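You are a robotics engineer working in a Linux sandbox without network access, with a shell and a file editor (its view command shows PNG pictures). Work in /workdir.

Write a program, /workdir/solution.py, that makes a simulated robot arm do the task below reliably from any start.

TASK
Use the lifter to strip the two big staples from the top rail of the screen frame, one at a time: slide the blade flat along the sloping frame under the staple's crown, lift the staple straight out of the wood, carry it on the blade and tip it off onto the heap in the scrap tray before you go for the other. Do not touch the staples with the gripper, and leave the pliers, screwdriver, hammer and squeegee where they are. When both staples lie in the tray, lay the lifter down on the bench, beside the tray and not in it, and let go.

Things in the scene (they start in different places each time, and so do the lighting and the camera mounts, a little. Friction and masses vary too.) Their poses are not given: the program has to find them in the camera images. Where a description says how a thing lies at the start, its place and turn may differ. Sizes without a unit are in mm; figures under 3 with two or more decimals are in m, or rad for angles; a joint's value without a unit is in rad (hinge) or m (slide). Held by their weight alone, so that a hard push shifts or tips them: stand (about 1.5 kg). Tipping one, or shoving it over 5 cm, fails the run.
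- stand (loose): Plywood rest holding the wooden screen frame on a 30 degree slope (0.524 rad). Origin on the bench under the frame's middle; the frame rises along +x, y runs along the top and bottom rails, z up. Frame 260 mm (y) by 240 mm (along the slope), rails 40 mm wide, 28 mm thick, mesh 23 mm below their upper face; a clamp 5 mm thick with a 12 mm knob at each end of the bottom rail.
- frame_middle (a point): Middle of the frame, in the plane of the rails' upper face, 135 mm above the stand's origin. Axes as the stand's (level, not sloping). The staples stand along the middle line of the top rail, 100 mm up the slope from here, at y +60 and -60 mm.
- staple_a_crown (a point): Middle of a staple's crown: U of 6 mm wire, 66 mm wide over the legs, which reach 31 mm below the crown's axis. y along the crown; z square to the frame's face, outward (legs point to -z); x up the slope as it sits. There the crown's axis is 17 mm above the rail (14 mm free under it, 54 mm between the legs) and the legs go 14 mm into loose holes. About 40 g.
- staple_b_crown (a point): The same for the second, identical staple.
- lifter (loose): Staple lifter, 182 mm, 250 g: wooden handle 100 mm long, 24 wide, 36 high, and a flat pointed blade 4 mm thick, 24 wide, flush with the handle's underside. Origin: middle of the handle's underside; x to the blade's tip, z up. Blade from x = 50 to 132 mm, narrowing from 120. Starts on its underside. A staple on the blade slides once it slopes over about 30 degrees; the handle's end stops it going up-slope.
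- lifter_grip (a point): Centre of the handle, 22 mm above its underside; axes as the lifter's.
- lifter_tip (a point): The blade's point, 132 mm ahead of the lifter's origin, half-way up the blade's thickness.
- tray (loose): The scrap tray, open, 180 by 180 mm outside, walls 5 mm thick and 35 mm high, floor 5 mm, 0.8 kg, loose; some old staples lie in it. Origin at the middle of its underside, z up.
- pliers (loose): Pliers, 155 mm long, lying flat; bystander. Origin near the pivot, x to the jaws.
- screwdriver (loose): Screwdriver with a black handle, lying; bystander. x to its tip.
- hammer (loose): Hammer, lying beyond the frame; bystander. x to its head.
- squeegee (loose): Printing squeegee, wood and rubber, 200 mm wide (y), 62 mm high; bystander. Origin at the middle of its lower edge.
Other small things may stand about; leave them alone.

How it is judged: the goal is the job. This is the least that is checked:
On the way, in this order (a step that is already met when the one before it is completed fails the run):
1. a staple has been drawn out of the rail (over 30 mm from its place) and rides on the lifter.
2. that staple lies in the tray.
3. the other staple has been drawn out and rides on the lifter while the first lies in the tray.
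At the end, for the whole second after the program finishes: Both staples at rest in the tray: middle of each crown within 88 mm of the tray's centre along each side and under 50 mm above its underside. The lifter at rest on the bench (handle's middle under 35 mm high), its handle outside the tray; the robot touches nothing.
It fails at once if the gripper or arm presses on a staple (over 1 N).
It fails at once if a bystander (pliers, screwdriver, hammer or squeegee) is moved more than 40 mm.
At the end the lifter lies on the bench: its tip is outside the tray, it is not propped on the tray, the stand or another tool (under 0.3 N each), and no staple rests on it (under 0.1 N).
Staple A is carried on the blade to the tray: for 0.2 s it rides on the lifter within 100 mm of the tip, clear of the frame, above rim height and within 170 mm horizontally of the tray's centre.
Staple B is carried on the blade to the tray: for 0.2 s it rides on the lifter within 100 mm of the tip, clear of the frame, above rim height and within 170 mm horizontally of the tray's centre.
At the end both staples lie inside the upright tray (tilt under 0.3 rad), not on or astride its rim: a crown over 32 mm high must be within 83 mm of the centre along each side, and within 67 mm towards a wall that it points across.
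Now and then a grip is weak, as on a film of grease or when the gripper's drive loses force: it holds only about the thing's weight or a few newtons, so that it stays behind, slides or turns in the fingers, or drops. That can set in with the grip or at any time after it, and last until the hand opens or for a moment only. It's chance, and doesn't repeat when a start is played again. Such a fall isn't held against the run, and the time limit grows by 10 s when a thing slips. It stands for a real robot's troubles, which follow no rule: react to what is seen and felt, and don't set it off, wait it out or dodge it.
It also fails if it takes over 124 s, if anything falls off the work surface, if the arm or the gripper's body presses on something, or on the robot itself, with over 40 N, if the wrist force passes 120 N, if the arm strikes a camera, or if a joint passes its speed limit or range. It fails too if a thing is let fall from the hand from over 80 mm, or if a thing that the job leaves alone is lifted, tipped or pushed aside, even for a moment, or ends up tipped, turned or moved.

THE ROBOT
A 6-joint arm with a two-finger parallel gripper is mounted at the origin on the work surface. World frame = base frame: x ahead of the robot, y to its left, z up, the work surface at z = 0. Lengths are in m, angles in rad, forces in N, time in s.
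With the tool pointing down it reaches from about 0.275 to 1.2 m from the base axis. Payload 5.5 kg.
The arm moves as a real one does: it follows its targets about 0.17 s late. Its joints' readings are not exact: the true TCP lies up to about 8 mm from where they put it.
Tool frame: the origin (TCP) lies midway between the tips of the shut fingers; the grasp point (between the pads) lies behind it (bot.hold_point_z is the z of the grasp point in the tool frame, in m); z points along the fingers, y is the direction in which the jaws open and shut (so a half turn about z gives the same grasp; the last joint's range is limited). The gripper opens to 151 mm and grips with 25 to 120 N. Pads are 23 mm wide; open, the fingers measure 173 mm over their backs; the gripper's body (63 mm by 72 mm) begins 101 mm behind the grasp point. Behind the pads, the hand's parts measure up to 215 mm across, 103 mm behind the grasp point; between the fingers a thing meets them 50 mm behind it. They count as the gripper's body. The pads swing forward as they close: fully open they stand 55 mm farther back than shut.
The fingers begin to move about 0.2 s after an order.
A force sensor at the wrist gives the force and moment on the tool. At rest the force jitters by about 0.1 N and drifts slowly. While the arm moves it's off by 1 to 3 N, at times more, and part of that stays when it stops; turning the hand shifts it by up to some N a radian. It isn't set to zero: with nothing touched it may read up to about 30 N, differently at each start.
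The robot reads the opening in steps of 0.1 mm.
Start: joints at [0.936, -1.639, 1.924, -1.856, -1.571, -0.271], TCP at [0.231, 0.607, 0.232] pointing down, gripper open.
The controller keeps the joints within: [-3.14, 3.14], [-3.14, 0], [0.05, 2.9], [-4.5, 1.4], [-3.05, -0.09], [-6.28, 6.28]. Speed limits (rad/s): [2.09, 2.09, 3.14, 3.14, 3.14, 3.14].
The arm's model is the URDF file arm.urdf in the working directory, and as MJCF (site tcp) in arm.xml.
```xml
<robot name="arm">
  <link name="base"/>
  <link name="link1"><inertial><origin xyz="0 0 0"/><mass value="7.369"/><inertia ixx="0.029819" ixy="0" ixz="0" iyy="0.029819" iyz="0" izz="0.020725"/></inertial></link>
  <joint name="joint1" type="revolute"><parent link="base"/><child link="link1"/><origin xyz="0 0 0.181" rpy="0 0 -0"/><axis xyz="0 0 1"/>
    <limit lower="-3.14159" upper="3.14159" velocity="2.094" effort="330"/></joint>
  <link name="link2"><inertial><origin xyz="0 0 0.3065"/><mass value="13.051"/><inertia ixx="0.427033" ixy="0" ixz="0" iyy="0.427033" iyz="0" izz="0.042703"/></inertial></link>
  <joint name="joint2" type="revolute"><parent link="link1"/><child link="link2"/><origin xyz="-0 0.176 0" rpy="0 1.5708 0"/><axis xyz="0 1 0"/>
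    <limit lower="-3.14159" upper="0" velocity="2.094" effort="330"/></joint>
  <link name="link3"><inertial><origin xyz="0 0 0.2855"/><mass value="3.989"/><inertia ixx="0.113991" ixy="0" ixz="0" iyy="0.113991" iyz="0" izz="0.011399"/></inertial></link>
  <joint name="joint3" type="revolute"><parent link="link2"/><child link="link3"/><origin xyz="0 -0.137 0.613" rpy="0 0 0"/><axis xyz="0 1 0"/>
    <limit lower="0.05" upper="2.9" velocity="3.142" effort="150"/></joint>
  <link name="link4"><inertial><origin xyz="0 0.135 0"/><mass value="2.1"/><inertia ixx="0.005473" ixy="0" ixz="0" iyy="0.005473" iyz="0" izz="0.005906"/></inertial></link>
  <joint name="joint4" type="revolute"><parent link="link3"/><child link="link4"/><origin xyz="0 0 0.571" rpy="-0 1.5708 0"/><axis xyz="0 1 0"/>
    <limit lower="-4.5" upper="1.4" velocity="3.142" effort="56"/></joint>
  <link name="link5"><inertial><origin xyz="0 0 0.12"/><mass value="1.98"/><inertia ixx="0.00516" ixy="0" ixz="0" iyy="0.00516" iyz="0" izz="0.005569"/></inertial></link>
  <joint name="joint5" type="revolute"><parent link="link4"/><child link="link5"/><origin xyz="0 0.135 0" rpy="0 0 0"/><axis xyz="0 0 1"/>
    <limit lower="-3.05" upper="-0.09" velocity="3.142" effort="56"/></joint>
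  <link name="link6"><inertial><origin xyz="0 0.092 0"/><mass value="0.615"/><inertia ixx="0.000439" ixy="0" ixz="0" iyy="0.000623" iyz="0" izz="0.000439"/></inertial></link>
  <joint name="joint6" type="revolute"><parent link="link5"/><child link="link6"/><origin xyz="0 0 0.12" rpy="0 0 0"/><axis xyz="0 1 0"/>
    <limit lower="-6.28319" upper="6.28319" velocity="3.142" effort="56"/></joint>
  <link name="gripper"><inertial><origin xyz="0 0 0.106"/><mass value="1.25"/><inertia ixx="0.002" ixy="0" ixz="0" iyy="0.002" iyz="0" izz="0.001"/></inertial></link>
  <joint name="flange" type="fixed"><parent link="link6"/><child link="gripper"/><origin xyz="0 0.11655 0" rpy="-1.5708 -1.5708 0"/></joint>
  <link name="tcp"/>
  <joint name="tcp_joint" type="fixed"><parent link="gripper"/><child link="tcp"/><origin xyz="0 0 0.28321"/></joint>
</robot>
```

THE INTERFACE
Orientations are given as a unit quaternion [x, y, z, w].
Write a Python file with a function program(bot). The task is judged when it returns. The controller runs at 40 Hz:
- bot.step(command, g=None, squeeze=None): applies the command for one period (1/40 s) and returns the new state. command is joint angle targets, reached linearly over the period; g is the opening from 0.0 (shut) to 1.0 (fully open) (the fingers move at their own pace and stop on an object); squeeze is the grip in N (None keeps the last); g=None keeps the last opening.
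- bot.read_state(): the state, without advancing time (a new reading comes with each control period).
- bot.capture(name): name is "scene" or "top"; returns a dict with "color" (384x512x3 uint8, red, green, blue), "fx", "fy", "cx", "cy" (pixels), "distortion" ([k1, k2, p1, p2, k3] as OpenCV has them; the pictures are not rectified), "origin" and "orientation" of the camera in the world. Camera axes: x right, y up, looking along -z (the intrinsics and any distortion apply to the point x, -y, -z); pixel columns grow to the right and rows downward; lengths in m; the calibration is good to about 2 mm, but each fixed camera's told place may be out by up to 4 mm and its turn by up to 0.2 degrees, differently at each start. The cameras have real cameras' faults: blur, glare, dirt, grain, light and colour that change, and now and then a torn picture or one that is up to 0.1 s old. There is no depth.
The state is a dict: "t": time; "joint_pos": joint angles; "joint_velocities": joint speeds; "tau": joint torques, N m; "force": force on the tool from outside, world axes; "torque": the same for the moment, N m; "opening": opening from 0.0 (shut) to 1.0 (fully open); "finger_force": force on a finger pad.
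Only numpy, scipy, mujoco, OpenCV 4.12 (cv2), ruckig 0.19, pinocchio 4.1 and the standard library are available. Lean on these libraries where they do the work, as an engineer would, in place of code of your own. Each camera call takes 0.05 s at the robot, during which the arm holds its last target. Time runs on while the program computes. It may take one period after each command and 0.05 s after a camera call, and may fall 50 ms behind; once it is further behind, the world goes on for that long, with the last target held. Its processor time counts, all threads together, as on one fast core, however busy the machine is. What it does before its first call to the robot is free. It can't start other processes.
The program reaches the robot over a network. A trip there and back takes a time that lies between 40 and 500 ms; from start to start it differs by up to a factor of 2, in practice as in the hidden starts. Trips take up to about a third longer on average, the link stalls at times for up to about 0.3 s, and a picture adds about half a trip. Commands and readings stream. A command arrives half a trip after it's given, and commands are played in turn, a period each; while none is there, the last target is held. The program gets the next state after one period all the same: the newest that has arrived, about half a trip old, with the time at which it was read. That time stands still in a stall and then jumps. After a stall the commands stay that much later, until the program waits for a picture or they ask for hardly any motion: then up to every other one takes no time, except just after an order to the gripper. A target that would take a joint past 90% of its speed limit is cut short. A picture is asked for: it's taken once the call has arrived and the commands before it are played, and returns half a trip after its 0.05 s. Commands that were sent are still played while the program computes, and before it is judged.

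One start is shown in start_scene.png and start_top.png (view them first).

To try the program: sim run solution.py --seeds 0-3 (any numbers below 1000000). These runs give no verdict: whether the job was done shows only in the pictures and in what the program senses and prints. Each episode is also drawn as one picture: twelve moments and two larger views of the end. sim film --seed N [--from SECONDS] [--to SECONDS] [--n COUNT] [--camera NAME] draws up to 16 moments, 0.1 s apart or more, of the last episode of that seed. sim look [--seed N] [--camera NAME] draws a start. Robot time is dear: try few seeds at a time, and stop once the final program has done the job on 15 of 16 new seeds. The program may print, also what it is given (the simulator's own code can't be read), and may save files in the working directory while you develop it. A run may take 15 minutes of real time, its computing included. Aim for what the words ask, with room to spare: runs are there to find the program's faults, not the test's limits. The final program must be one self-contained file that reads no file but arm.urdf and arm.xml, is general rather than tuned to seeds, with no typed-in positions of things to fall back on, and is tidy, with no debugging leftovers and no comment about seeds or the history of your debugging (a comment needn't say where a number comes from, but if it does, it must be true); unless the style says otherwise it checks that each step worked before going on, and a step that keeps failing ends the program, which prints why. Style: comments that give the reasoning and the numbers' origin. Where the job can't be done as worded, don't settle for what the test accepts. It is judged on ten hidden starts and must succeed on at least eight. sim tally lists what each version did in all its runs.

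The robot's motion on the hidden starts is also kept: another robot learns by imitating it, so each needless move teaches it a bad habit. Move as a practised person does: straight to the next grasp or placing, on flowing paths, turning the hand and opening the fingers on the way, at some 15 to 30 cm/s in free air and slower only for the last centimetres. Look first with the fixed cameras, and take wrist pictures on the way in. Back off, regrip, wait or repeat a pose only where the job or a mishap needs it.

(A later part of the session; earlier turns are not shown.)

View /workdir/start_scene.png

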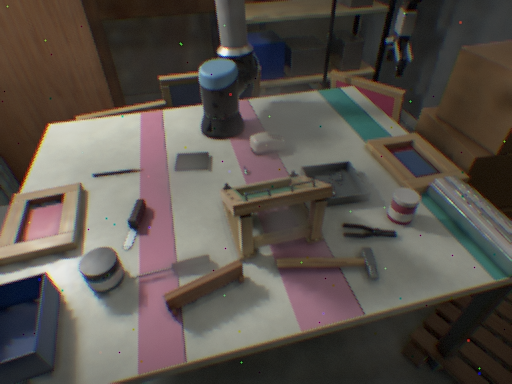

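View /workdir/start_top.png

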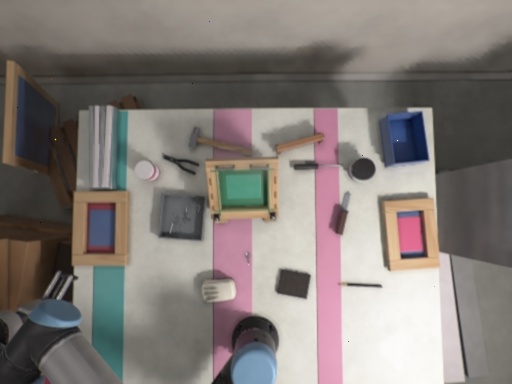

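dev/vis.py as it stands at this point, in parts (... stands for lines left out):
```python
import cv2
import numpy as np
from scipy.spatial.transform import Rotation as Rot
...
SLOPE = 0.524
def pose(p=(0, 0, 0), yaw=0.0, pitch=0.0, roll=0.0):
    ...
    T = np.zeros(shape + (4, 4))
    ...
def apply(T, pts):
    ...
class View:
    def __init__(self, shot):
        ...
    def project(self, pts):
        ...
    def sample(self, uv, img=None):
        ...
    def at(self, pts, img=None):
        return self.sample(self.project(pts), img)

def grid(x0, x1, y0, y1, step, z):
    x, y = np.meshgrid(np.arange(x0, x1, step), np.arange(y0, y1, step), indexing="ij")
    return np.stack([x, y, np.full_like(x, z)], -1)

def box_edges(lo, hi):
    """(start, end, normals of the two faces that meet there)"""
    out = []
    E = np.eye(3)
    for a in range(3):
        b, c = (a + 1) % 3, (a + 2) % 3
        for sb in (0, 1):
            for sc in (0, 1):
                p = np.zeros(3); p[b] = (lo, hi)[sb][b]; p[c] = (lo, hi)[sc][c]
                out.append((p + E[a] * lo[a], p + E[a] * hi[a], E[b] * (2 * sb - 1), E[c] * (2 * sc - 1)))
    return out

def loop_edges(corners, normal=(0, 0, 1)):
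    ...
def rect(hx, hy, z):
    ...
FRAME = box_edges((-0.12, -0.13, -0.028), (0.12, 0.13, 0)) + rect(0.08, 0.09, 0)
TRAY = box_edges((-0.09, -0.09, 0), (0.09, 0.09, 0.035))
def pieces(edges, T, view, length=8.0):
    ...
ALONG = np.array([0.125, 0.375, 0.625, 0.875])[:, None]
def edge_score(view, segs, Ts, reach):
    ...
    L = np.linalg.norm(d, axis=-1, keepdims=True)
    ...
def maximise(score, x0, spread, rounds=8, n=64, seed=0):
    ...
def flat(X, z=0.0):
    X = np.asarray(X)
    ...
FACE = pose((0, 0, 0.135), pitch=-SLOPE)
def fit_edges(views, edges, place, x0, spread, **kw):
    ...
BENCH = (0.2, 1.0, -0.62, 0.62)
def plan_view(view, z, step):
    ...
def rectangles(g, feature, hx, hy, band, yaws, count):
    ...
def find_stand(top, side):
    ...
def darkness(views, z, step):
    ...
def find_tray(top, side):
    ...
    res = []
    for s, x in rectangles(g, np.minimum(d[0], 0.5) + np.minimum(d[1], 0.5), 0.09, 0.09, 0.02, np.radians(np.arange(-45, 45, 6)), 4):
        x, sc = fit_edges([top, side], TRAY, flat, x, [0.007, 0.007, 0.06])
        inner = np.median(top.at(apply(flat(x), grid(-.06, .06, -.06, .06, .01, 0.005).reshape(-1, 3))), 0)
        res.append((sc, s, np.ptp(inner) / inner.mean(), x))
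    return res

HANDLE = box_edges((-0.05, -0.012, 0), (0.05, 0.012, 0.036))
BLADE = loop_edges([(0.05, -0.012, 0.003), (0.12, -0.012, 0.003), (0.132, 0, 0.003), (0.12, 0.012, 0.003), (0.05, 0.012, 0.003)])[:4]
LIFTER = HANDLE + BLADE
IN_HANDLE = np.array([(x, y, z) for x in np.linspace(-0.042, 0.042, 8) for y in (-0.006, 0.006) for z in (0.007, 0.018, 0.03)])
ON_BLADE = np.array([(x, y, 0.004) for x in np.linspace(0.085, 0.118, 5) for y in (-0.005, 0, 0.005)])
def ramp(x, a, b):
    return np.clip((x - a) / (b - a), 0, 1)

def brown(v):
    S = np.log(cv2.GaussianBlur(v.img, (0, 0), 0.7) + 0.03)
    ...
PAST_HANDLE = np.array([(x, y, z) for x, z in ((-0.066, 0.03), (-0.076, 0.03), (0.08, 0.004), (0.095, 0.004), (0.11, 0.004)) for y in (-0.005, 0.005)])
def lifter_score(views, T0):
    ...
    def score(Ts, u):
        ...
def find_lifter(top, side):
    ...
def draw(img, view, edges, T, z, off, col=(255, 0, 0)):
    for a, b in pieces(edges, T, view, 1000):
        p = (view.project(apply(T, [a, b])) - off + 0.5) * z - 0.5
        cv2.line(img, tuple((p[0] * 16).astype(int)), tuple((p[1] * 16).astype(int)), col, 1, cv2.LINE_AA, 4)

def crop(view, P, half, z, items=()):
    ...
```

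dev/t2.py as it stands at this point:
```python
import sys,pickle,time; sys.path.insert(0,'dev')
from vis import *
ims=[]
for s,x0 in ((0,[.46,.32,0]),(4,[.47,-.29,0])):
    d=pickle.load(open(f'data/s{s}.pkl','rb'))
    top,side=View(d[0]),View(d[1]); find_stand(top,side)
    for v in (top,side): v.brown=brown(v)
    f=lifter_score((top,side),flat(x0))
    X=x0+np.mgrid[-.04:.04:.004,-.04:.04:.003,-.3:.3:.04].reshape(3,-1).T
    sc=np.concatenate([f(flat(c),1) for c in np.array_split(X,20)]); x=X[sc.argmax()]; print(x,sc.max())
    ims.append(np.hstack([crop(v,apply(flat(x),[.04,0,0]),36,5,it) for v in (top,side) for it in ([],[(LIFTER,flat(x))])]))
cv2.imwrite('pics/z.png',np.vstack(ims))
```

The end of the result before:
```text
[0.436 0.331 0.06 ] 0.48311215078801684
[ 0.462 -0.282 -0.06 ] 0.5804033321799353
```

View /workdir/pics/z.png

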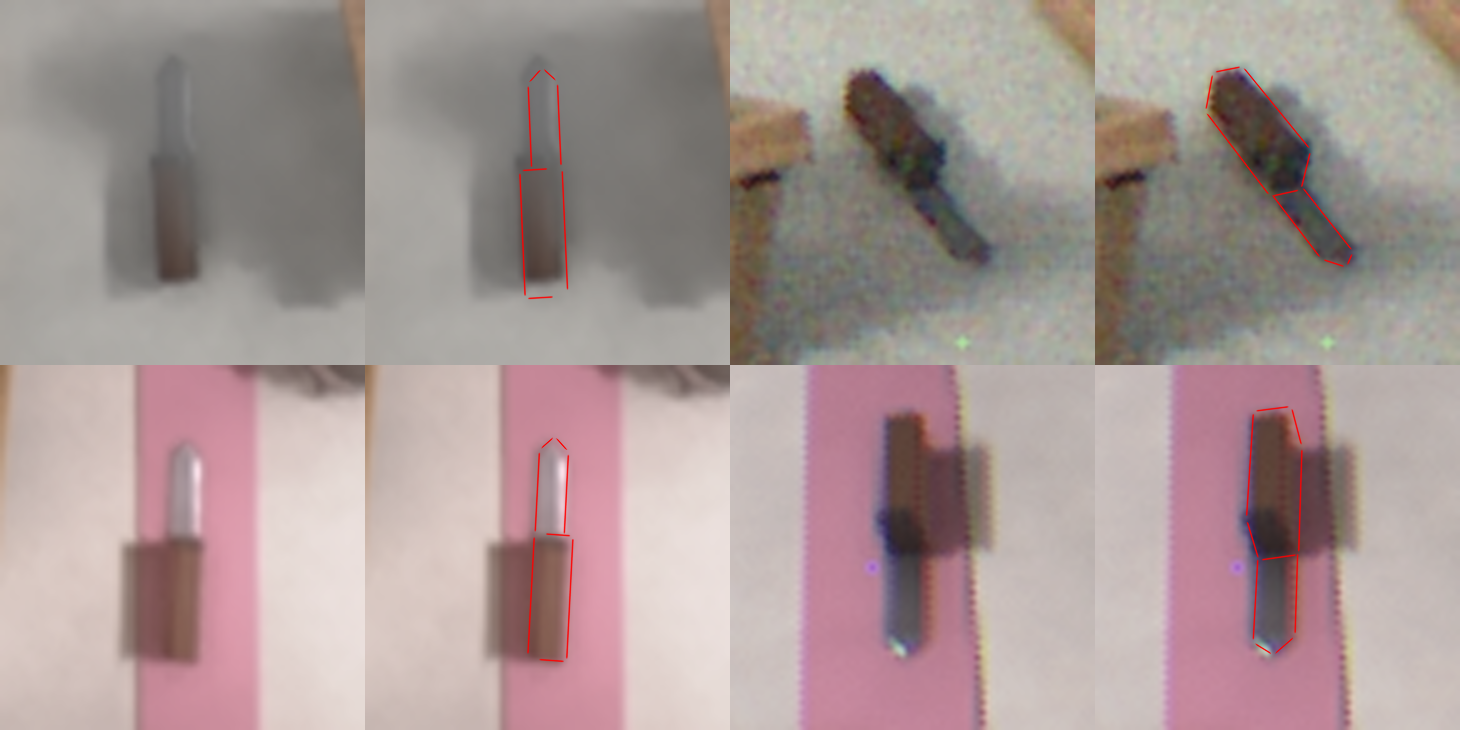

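```bash
cd /workdir; python - <<'E'
s=open('dev/vis.py').read()
a=s.index('def box_edges(');b=s.index('ALONG = ')
s=s[:a]+'''def loop(corners):
    c = np.array(corners, float)
    return np.stack([c, np.roll(c, -1, 0)], 1)

def rect(hx, hy, z):
    return loop([(hx, hy, z), (-hx, hy, z), (-hx, -hy, z), (hx, -hy, z)])

def box(hx, hy, z0, z1):
    low, high = rect(hx, hy, z0), rect(hx, hy, z1)
    return np.vstack([low, high, np.stack([low[:, 0], high[:, 0]], 1)])

def hidden(pts, eye, solids):
    """Which points lie behind one of the boxes (low corner, high corner), seen from eye."""
    solids = np.asarray(solids, float)
    d = (eye - pts)[:, None] + 1e-9
    t0, t1 = (solids[:, 0] + 2e-4 - pts[:, None]) / d, (solids[:, 1] - 2e-4 - pts[:, None]) / d
    enter, leave = np.minimum(t0, t1).max(-1), np.maximum(t0, t1).min(-1)
    return ((enter < leave) & (leave > 0)).any(1)

RAILS = [((0.08, -0.13, -0.028), (0.12, 0.13, 0)), ((-0.12, -0.13, -0.028), (-0.08, 0.13, 0)),
         ((-0.12, 0.09, -0.028), (0.12, 0.13, 0)), ((-0.12, -0.13, -0.028), (0.12, -0.09, 0)), ((-0.12, -0.13, -0.028), (0.12, 0.13, -0.023))]
FRAME = (np.vstack([box(0.12, 0.13, -0.028, 0), rect(0.08, 0.09, 0), rect(0.08, 0.09, -0.023)]), RAILS)
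TRAY = (box(0.09, 0.09, 0, 0.035), [((-0.09, -0.09, 0), (0.09, 0.09, 0.035))])

def pieces(model, T, view, length=8.0):
    """visible edges cut into pieces of about `length` pixels"""
    edges, solids = model
    out = []
    for a, b in edges:
        px = np.linalg.norm(np.subtract(*view.project(apply(T, [a, b]))))
        if px < 3: continue
        t = np.linspace(0.7 / px, 1 - 0.7 / px, max(1, round(px / length)) + 1)[:, None]
        p = a + t * (b - a)
        out += zip(p[:-1], p[1:])
    out = np.array(out)
    return out[~hidden(out.mean(1), apply(np.linalg.inv(T), view.eye), solids)]

'''+s[b:]
a=s.index('HANDLE = box_edges');b=s.index('IN_HANDLE =')
s=s[:a]+'''HS = [((-0.05, -0.012, 0), (0.05, 0.012, 0.036))]
HANDLE = (box(0.05, 0.012, 0, 0.036), HS)
BLADE = (loop([(0.05, -0.012, 0.003), (0.12, -0.012, 0.003), (0.132, 0, 0.003), (0.12, 0.012, 0.003), (0.05, 0.012, 0.003)])[:4], HS)
LIFTER = (np.vstack([HANDLE[0], BLADE[0]]), HS)
'''+s[b:]
s=s.replace("pieces(edges, T, view, 1000)","pieces(edges, T, view)")
open('dev/vis.py','w').write(s)
E
cat > dev/t2.py <<'E'
import sys,pickle,time; sys.path.insert(0,'dev')
from vis import *
np.set_printoptions(precision=1,suppress=True,linewidth=200)
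A=[];B=[];ims=[]
for s in range(12):
    d=pickle.load(open(f'data/s{s}.pkl','rb'))
    top,side=View(d[0]),View(d[1]); x,sc,y=find_stand(top,side)
    out=[]
    for v in (top,side): v.brown=brown(v)
    tr=max(find_tray(top,side),key=lambda r:r[0]-r[2]/2)[3]
    t=[fit_edges([v],TRAY,flat,tr,[.004,.004,.01])[0] for v in (top,side)]
    print(s,(y[:2]-y[3:])*1000,'tray residual',(t[0]-t[1])*1000, round(sc,2))
    T=flat(x)@FACE
    g=grid(-.15,.15,-.16,.16,.0005,0)[::-1,::-1]
    A.append(top.at(apply(T,g)))
    g=grid(-.15,.15,-.16,.16,.0005,0); g=np.stack([0*g[...,0]+.1,g[...,1],-g[...,0]],-1)
    B.append(side.at(apply(T,g)))
    if s in(0,4,2): ims.append(np.vstack([crop(v,[x[0],x[1],.13],64,5,[(FRAME,T)]) for v in (top,side)]))
cv2.imwrite('pics/z.png',(np.hstack([np.mean(A,0),np.mean(B,0)])[...,::-1]*210).clip(0,255).astype(np.uint8))
cv2.imwrite('pics/z2.png',np.hstack(ims))
E
python dev/t2.py
```

View /workdir/pics/z.png

View /workdir/pics/z2.png

```text
0 [11.6 -1.3] tray residual [-4.   2.9 -8. ] 0.47
1 [-6.8  8.6] tray residual [ 0.1 -3.5  3.7] 0.54
2 [ 6.6 -3.4] tray residual [-6.5  0.8 14.2] 0.5
3 [-0.9 -5.2] tray residual [ -2.8  12.5 -13.4] 0.5
4 [ 2.9 -4.1] tray residual [ -1.7   8.3 -12.6] 0.47
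5 [-2.2  0.7] tray residual [ 5.5  0.  -6.6] 0.53
6 [-1.9 -2.6] tray residual [-1.4  1.4 -2.1] 0.48
7 [ 3.3 -4.6] tray residual [-6.8  7.6  0.9] 0.47
8 [-5.9 -4.5] tray residual [-5.2 11.2 -8.6] 0.47
9 [ 6.8 -1.6] tray residual [-0.   2.9 -4.8] 0.52
10 [-1.7 -4.5] tray residual [-2.6  9.4 -8.8] 0.49
11 [-2.9  0.5] tray residual [ -1.5   5.5 -10.3] 0.49
```

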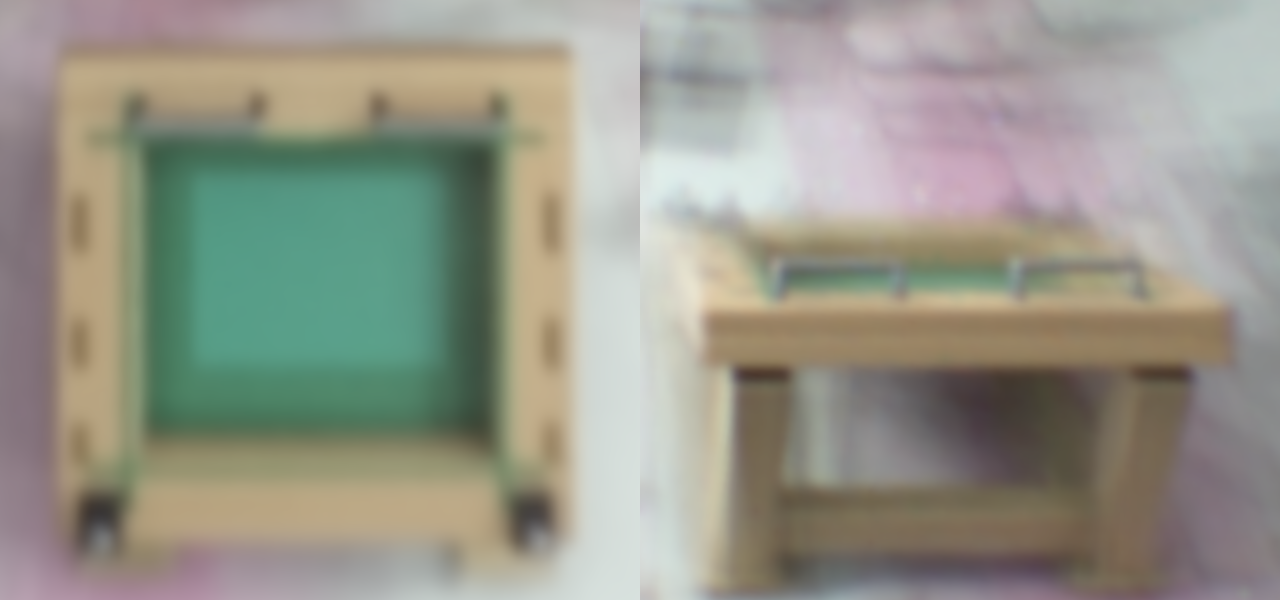

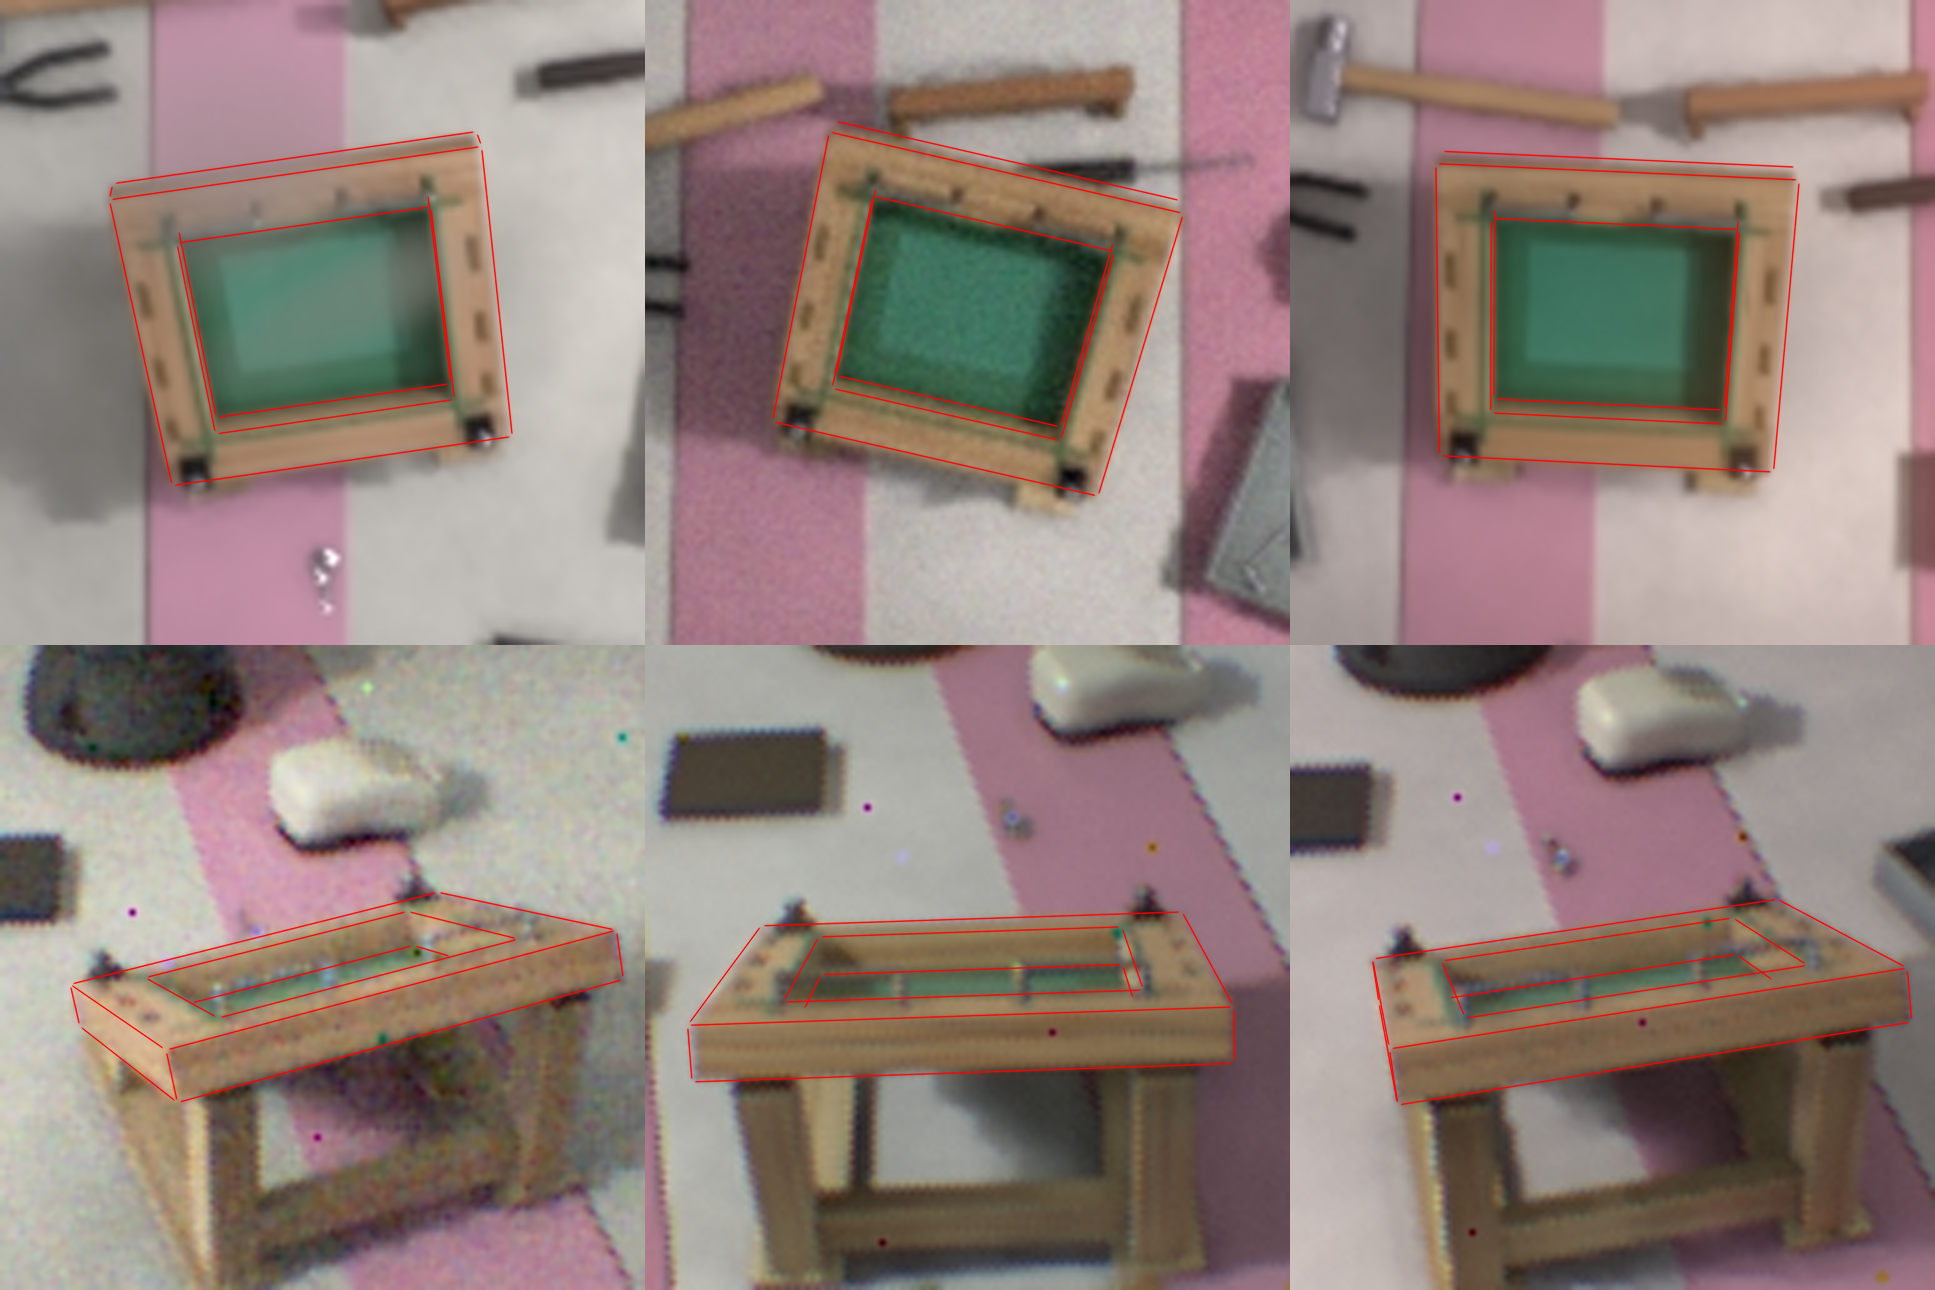

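```bash
cd /workdir; cat > dev/mot.py <<'E'
import mujoco
DT = 1 / 40
class Arm:
    def __init__(self, bot):
        self.bot = bot
        self.model = mujoco.MjModel.from_xml_path("arm.xml")
        self.data = mujoco.MjData(self.model)
        self.state = bot.read_state()
        self.q = np.array(self.state["joint_pos"])
        self.log = []
    def fk(self, q):
        self.data.qpos[:] = q
        mujoco.mj_kinematics(self.model, self.data)
        T = np.eye(4)
        T[:3, :3], T[:3, 3] = self.data.site_xmat[0].reshape(3, 3), self.data.site_xpos[0]
        return T
    def ik(self, T, q):
        J = np.zeros((6, 6))
        for _ in range(30):
            now = self.fk(q)
            err = np.r_[T[:3, 3] - now[:3, 3], cv2.Rodrigues(T[:3, :3] @ now[:3, :3].T)[0].ravel()]
            if np.abs(err).max() < 2e-5: break
            mujoco.mj_comPos(self.model, self.data)
            mujoco.mj_jacSite(self.model, self.data, J[:3], J[3:], 0)
            dq = np.linalg.solve(J.T @ J + 1e-5 * np.eye(6), J.T @ err)
            q = q + dq * min(1, 0.3 / np.abs(dq).max())
        return q
    def step(self, q=None, **kw):
        if q is not None: self.q = q
        self.state = self.bot.step(self.q, **kw)
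        self.log.append(dict(self.state, cmd=self.q.copy()))
    def wait(self, t, **kw):
        for _ in range(round(t / DT)): self.step(**kw)
    def move(self, legs, tool, smooth=0.4, watch=None, **kw):
        """legs: (pose, speed) of the frame `tool` (given in TCP axes)"""
        x = coords(self.fk(self.q) @ tool)
        path = [x]
        for T, speed in legs:
            d = coords(T) - x
            d[3:] = wrap(d[3:])
            n = max(1, int(np.ceil(max(np.linalg.norm(d[:3]) / speed, np.linalg.norm(d[3:]) / 1.0) / DT)))
            path += [x + d * (i + 1) / n for i in range(n)]
            x = x + d
        w = np.hanning(round(smooth / DT) + 2)[1:-1]
        path = np.pad(path, ((len(w) - 1, len(w) - 1), (0, 0)), "edge")
        path = np.stack([np.convolve(c, w / w.sum(), "valid") for c in path.T], 1)[1:]
        inv = np.linalg.inv(tool)
        for x in path:
            self.step(self.ik(pose(x[:3], *x[3:]) @ inv, self.q), **kw)
            if watch and watch(): return False
        return True
def wrap(a): return (a + np.pi) % (2 * np.pi) - np.pi
def coords(T): return np.r_[T[:3, 3], Rot.from_matrix(T[:3, :3]).as_euler("ZYX")]
E
cat > dev/p1.py <<'E'
import pickle
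def program(bot):
    arm = Arm(bot); rec = {'shots': []}
    def snap(tag):
        sh = [dict(bot.capture(n)) for n in ('top', 'scene')]
        rec['shots'].append(dict(tag=tag, sh=sh, q=arm.q.copy(), tcp=arm.fk(arm.q), n=len(arm.log)))
        return sh
    try:
        top, side = map(View, snap('start'))
        x, sc, y = find_stand(top, side)
        tray = max(find_tray(top, side), key=lambda r: r[0] - r[2] / 2)[3]
        li = [r for r in find_lifter(top, side) if r[3][0] < x[0] and abs(r[3][1]) < .45][0][3]
        print(x, tray, li)
        F = flat(x) @ FACE; L = flat(li)
        G = pose((0.010, 0, 0.013), pitch=0.2) @ pose(roll=np.pi)
        if (L @ G)[:3, 0] @ arm.fk(arm.q)[:3, 0] < 0: G = G @ pose(yaw=np.pi)
        tool = np.linalg.inv(G); rec.update(F=F, L=L, G=G, tray=tray)
        up = lambda z: pose((0, 0, z))
        arm.move([(pose((L[0,3]-0.06, L[1,3]+0.1, 0.26),li[2]), .28)]*int(li[1]<0)+[(L @ pose((0.02,0,.10)), .28), (L @ up(.03), .2), (L, .08)], tool, g=0.45)
        arm.wait(0.1)
        arm.wait(1.5, g=0.0, squeeze=80)
        print('open', arm.state['opening'] * 151, arm.state['finger_force'])
        near = np.sign(tray[1] - x[1])
        tip = tool @ pose((0.132, 0, 0))
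        for k, yy in enumerate((0.06 * near, -0.06 * near)):
            H = F @ pose((0.06, yy, 0.03))
            if k == 0: arm.move([(up(0.05) @ L @ pose((.132,0,0)), .15), (up(0.22) @ L @ pose((.132,0,0),pitch=-.3), .28), (H @ up(0.04), .28), (H, .15)], tip)
            else: arm.move([(H @ up(0.04), .28), (H, .15)], tip)
            arm.wait(0.3); snap('hover')
            arm.move([(F @ pose((0.086, yy, 0.012), pitch=0.03), .05)], tip); arm.wait(0.6)
            f0 = arm.state['force']; n0 = len(arm.log)
            arm.move([(F @ pose((0.086, yy, -0.015), pitch=0.03), .004)], tip, watch=lambda: np.linalg.norm(arm.state['force'] - f0) > 2.0)
            arm.wait(0.6)
            for s in arm.log[-40::3]:
                print(round(s['t'], 2), (np.linalg.inv(F) @ arm.fk(s['joint_pos']) @ tip)[2, 3].round(4), (np.linalg.inv(F) @ arm.fk(s['cmd']) @ tip)[2, 3].round(4), (F[:3, :3].T @ (s['force'] - f0)).round(1))
            hs = [(np.linalg.inv(F) @ arm.fk(s['joint_pos']) @ tip)[2, 3] for s in arm.log[n0:] if np.linalg.norm(s['force'] - f0) > 1.2]
            h = hs[0]; print('touch', h); rec.setdefault('touch', []).append(h)
            arm.move([(F @ pose((0.086, yy, h + .004)), .03), (F @ pose((0.145, yy, h + .004)), .05)], tip)
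            arm.move([(F @ pose((0.145, yy, h + .04)), .05), (F @ pose((0.145, yy, h + .06), pitch=.15), .1)], tip)
            arm.wait(0.3); snap('lifted')
            c = np.array([*tray[:2], 0])
            arm.move([(pose(apply(F, (0.145, 0.19 * near, 0.06)), x[2], -0.15), .25), (pose(c + (0.0, 0, 0.13), x[2], -0.05), .25), (pose(c + (-.015, 0, 0.055), x[2], 0.9), .15)], tip)
            arm.wait(0.5)
            if k == 0: arm.move([(pose(c + (0.0, 0, 0.22), x[2], 0.1), .25)], tip)
        arm.move([(pose(c + (0.0, 0, 0.1), x[2], 0.5), .25), (pose(c + (0.2, 0, 0.15), x[2], 0.0), .25)], tip)
        arm.wait(0.3); snap('end')
    finally:
        rec['log'] = arm.log
        pickle.dump(rec, open('/workdir/data/r_%d.pkl' % int(rec['shots'][0]['sh'][0]['origin'][0] * 1e6), 'wb'))
E
cat dev/vis.py dev/mot.py dev/p1.py > dev/run1.py; sim run dev/run1.py --seeds 5-5
```

```text
seed 5: ran (45.37 s, 0.58 s of it while the program computed)
  peaks (forces smoothed over 0.04 s; joint_speed as a share of its limit): {'wrist_N': 19.19, 'joint_speed': 0.4}
  printed:
    [ 0.56740272  0.03456696 -0.11610809] [ 0.48714832 -0.25991568 -0.15322113] [0.46577628 0.30602155 0.46745908]
    open 20.957758620689656 79.5181717032574
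    14.74 -0.0003 -0.0016 [-0.1  0.1 -0.1]
    14.82 -0.0006 -0.0019 [-0.1 -0.1  0.1]
    14.9 -0.0009 -0.0022 [-0.1 -0.1  0.1]
    14.97 -0.0012 -0.0025 [-0.  -0.   0.2]
    15.06 -0.0016 -0.0028 [-0.6  0.   1. ]
    15.13 -0.0019 -0.0031 [-0.9 -0.1  1.9]
    15.2 -0.0021 -0.0031 [-1.7 -0.   2.7]
    15.26 -0.0024 -0.0031 [-1.9  0.   3.2]
    15.26 -0.0024 -0.0031 [-1.9  0.   3.2]
    15.43 -0.003 -0.0031 [-2.7  0.1  4.6]
    15.49 -0.0032 -0.0031 [-3.1  0.   5. ]
    15.58 -0.0033 -0.0031 [-3.2 -0.   5.3]
    15.66 -0.0033 -0.0031 [-3.2  0.   5.2]
    15.71 -0.0033 -0.0031 [-3.2 -0.   5.3]
    touch -0.0016442841916996
    32.44 -0.0004 -0.0018 [ 0.1 -0.1 -0.1]
    32.53 -0.0008 -0.0021 [ 0.2 -0.3  0.1]
    32.62 -0.0011 -0.0024 [ 0.1 -0.3 -0. ]
    32.7 -0.0014 -0.0027 [-0.4 -0.3  0.6]
    32.77 -0.0017 -0.003 [-0.8 -0.3  1.4]
    32.83 -0.002 -0.0033 [-1.  -0.3  1.9]
    32.92 -0.0023 -0.0033 [-1.5 -0.4  2.7]
    32.98 -0.0025 -0.0033 [-2.1 -0.3  3.5]
    33.08 -0.0029 -0.0033 [-2.4 -0.4  4.3]
    33.15 -0.0032 -0.0033 [-2.9 -0.3  5. ]
    33.21 -0.0034 -0.0033 [-3.  -0.4  5.4]
    33.29 -0.0034 -0.0033 [-3.1 -0.3  5.7]
    33.38 -0.0035 -0.0033 [-3.1 -0.4  5.7]
    33.42 -0.0035 -0.0033 [-3.3 -0.4  5.7]
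    touch -0.0016104640206639244
seed 5 drawn, picture: /workdir/pics/film_13_5.png
1 run
```

View /workdir/pics/film_13_5.png

```bash
cd /workdir; cat > dev/t3.py <<'E'
import sys,pickle,time,glob; sys.path.insert(0,'dev')
from vis import *
r=pickle.load(open(sys.argv[1],'rb'))
cols=[]
for s in r['shots'][1:]:
    T=s['tcp']@np.linalg.inv(r['G'])
    P=apply(T,[.06,0,0]) if s['tag']!='end' else [*r['tray'][:2],0]
    cols.append(np.vstack([crop(View(sh),P,40,4.6) for sh in s['sh']]))
cv2.imwrite('pics/z.png',np.hstack(cols))
E
ls data; python dev/t3.py data/r_498826.pkl
```

View /workdir/pics/z.png

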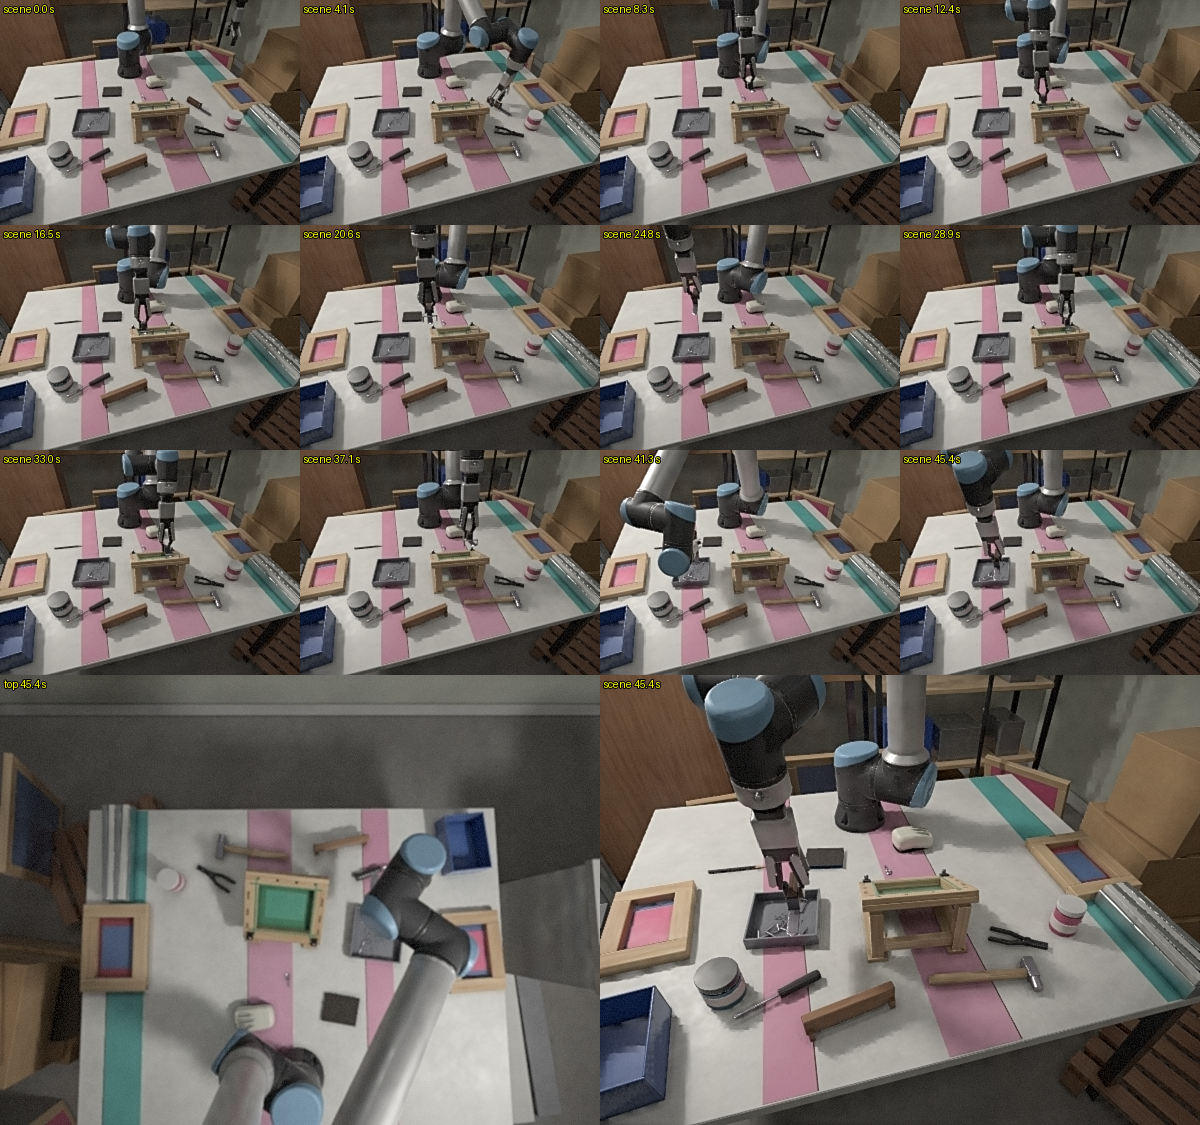

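```text
r_498826.pkl
s0.pkl
s1.pkl
s10.pkl
s11.pkl
s2.pkl
s3.pkl
s4.pkl
s5.pkl
s6.pkl
s7.pkl
s8.pkl
s9.pkl
```

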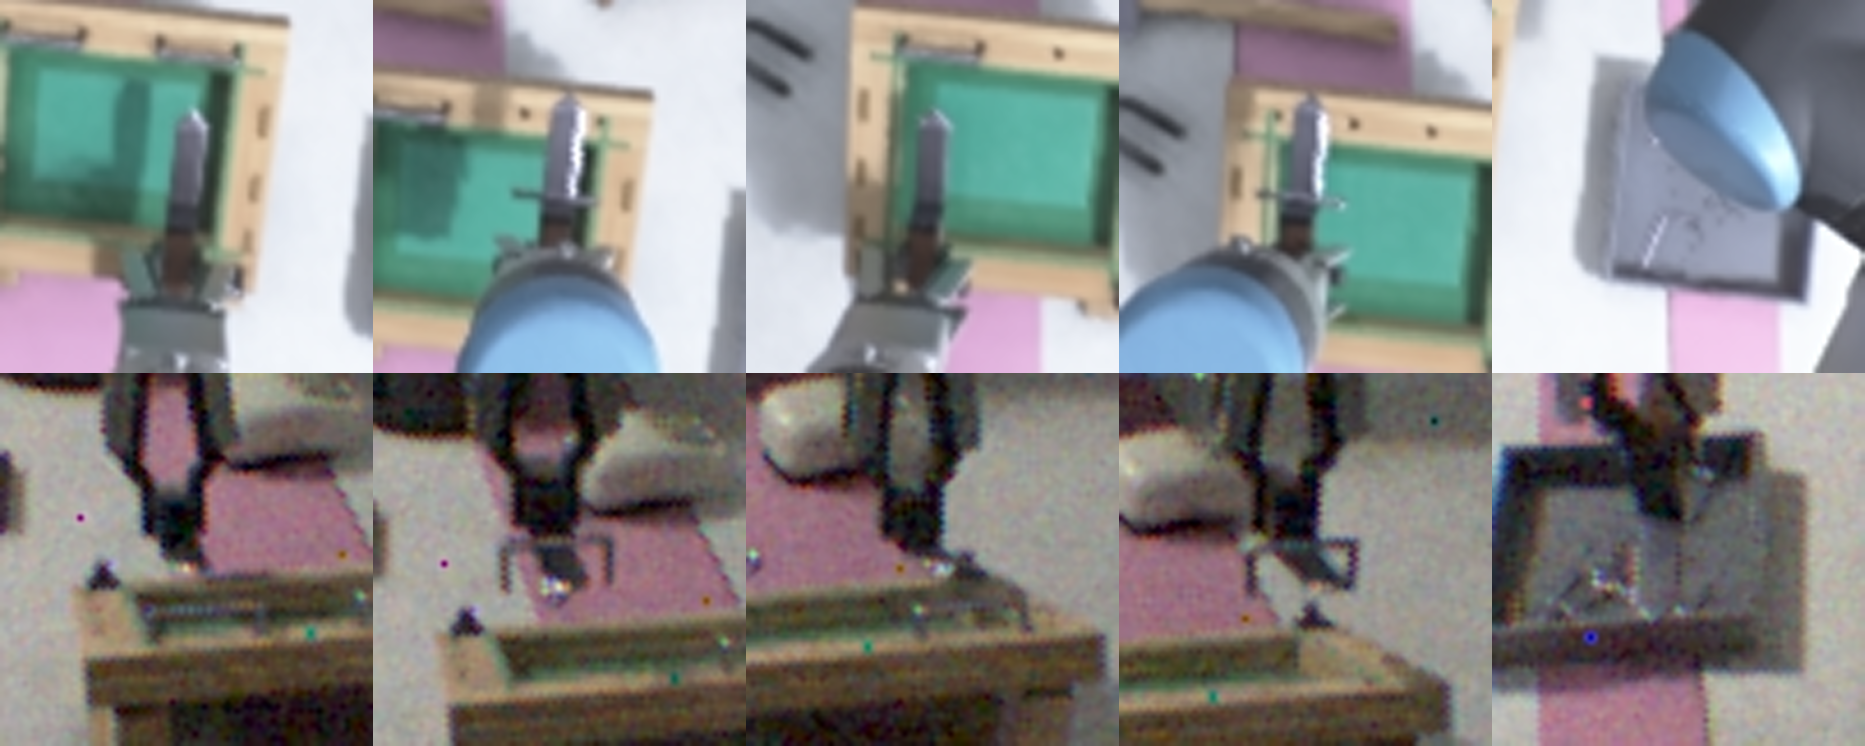

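```bash
cd /workdir; cat > dev/plot.py <<'E'
import sys,pickle,numpy as np,cv2
r=pickle.load(open(sys.argv[1],'rb')); L=r['log']
t=np.array([s['t'] for s in L]); a=float(sys.argv[2]) if len(sys.argv)>2 else 0; b=float(sys.argv[3]) if len(sys.argv)>3 else t[-1]
m=(t>=a)&(t<=b)
W=1800;H=240;ims=[]
for key in ('force','torque','finger_force','opening','joint_velocities'):
    v=np.array([np.atleast_1d(s[key]) for s in L])[m]
    if key in('force','torque'): v=v-v[0]
    if key=='opening': v=np.minimum(v*151,80)
    im=np.full((H,W,3),255,np.uint8); lo,hi=v.min(),v.max()+1e-6
    for s in np.arange(np.ceil(a),b): x=int((s-a)/(b-a)*W); cv2.line(im,(x,0),(x,H),(225,225,225)); cv2.putText(im,str(int(s)),(x,H-3),0,.4,(0,0,0))
    for i in range(v.shape[1]): cv2.polylines(im,[np.c_[(t[m]-a)/(b-a)*W,H-15-(v[:,i]-lo)/(hi-lo)*(H-30)].astype(np.int32)],False,[(0,0,255),(0,160,0),(255,0,0),(0,150,200),(200,0,200),(0,0,0)][i])
    cv2.putText(im,f'{key} {lo:.2f}..{hi:.2f}',(5,14),0,.5,(0,0,0)); ims.append(im)
cv2.imwrite('pics/p.png',np.vstack(ims))
E
python dev/plot.py data/r_498826.pkl 0 26
```

View /workdir/pics/p.png

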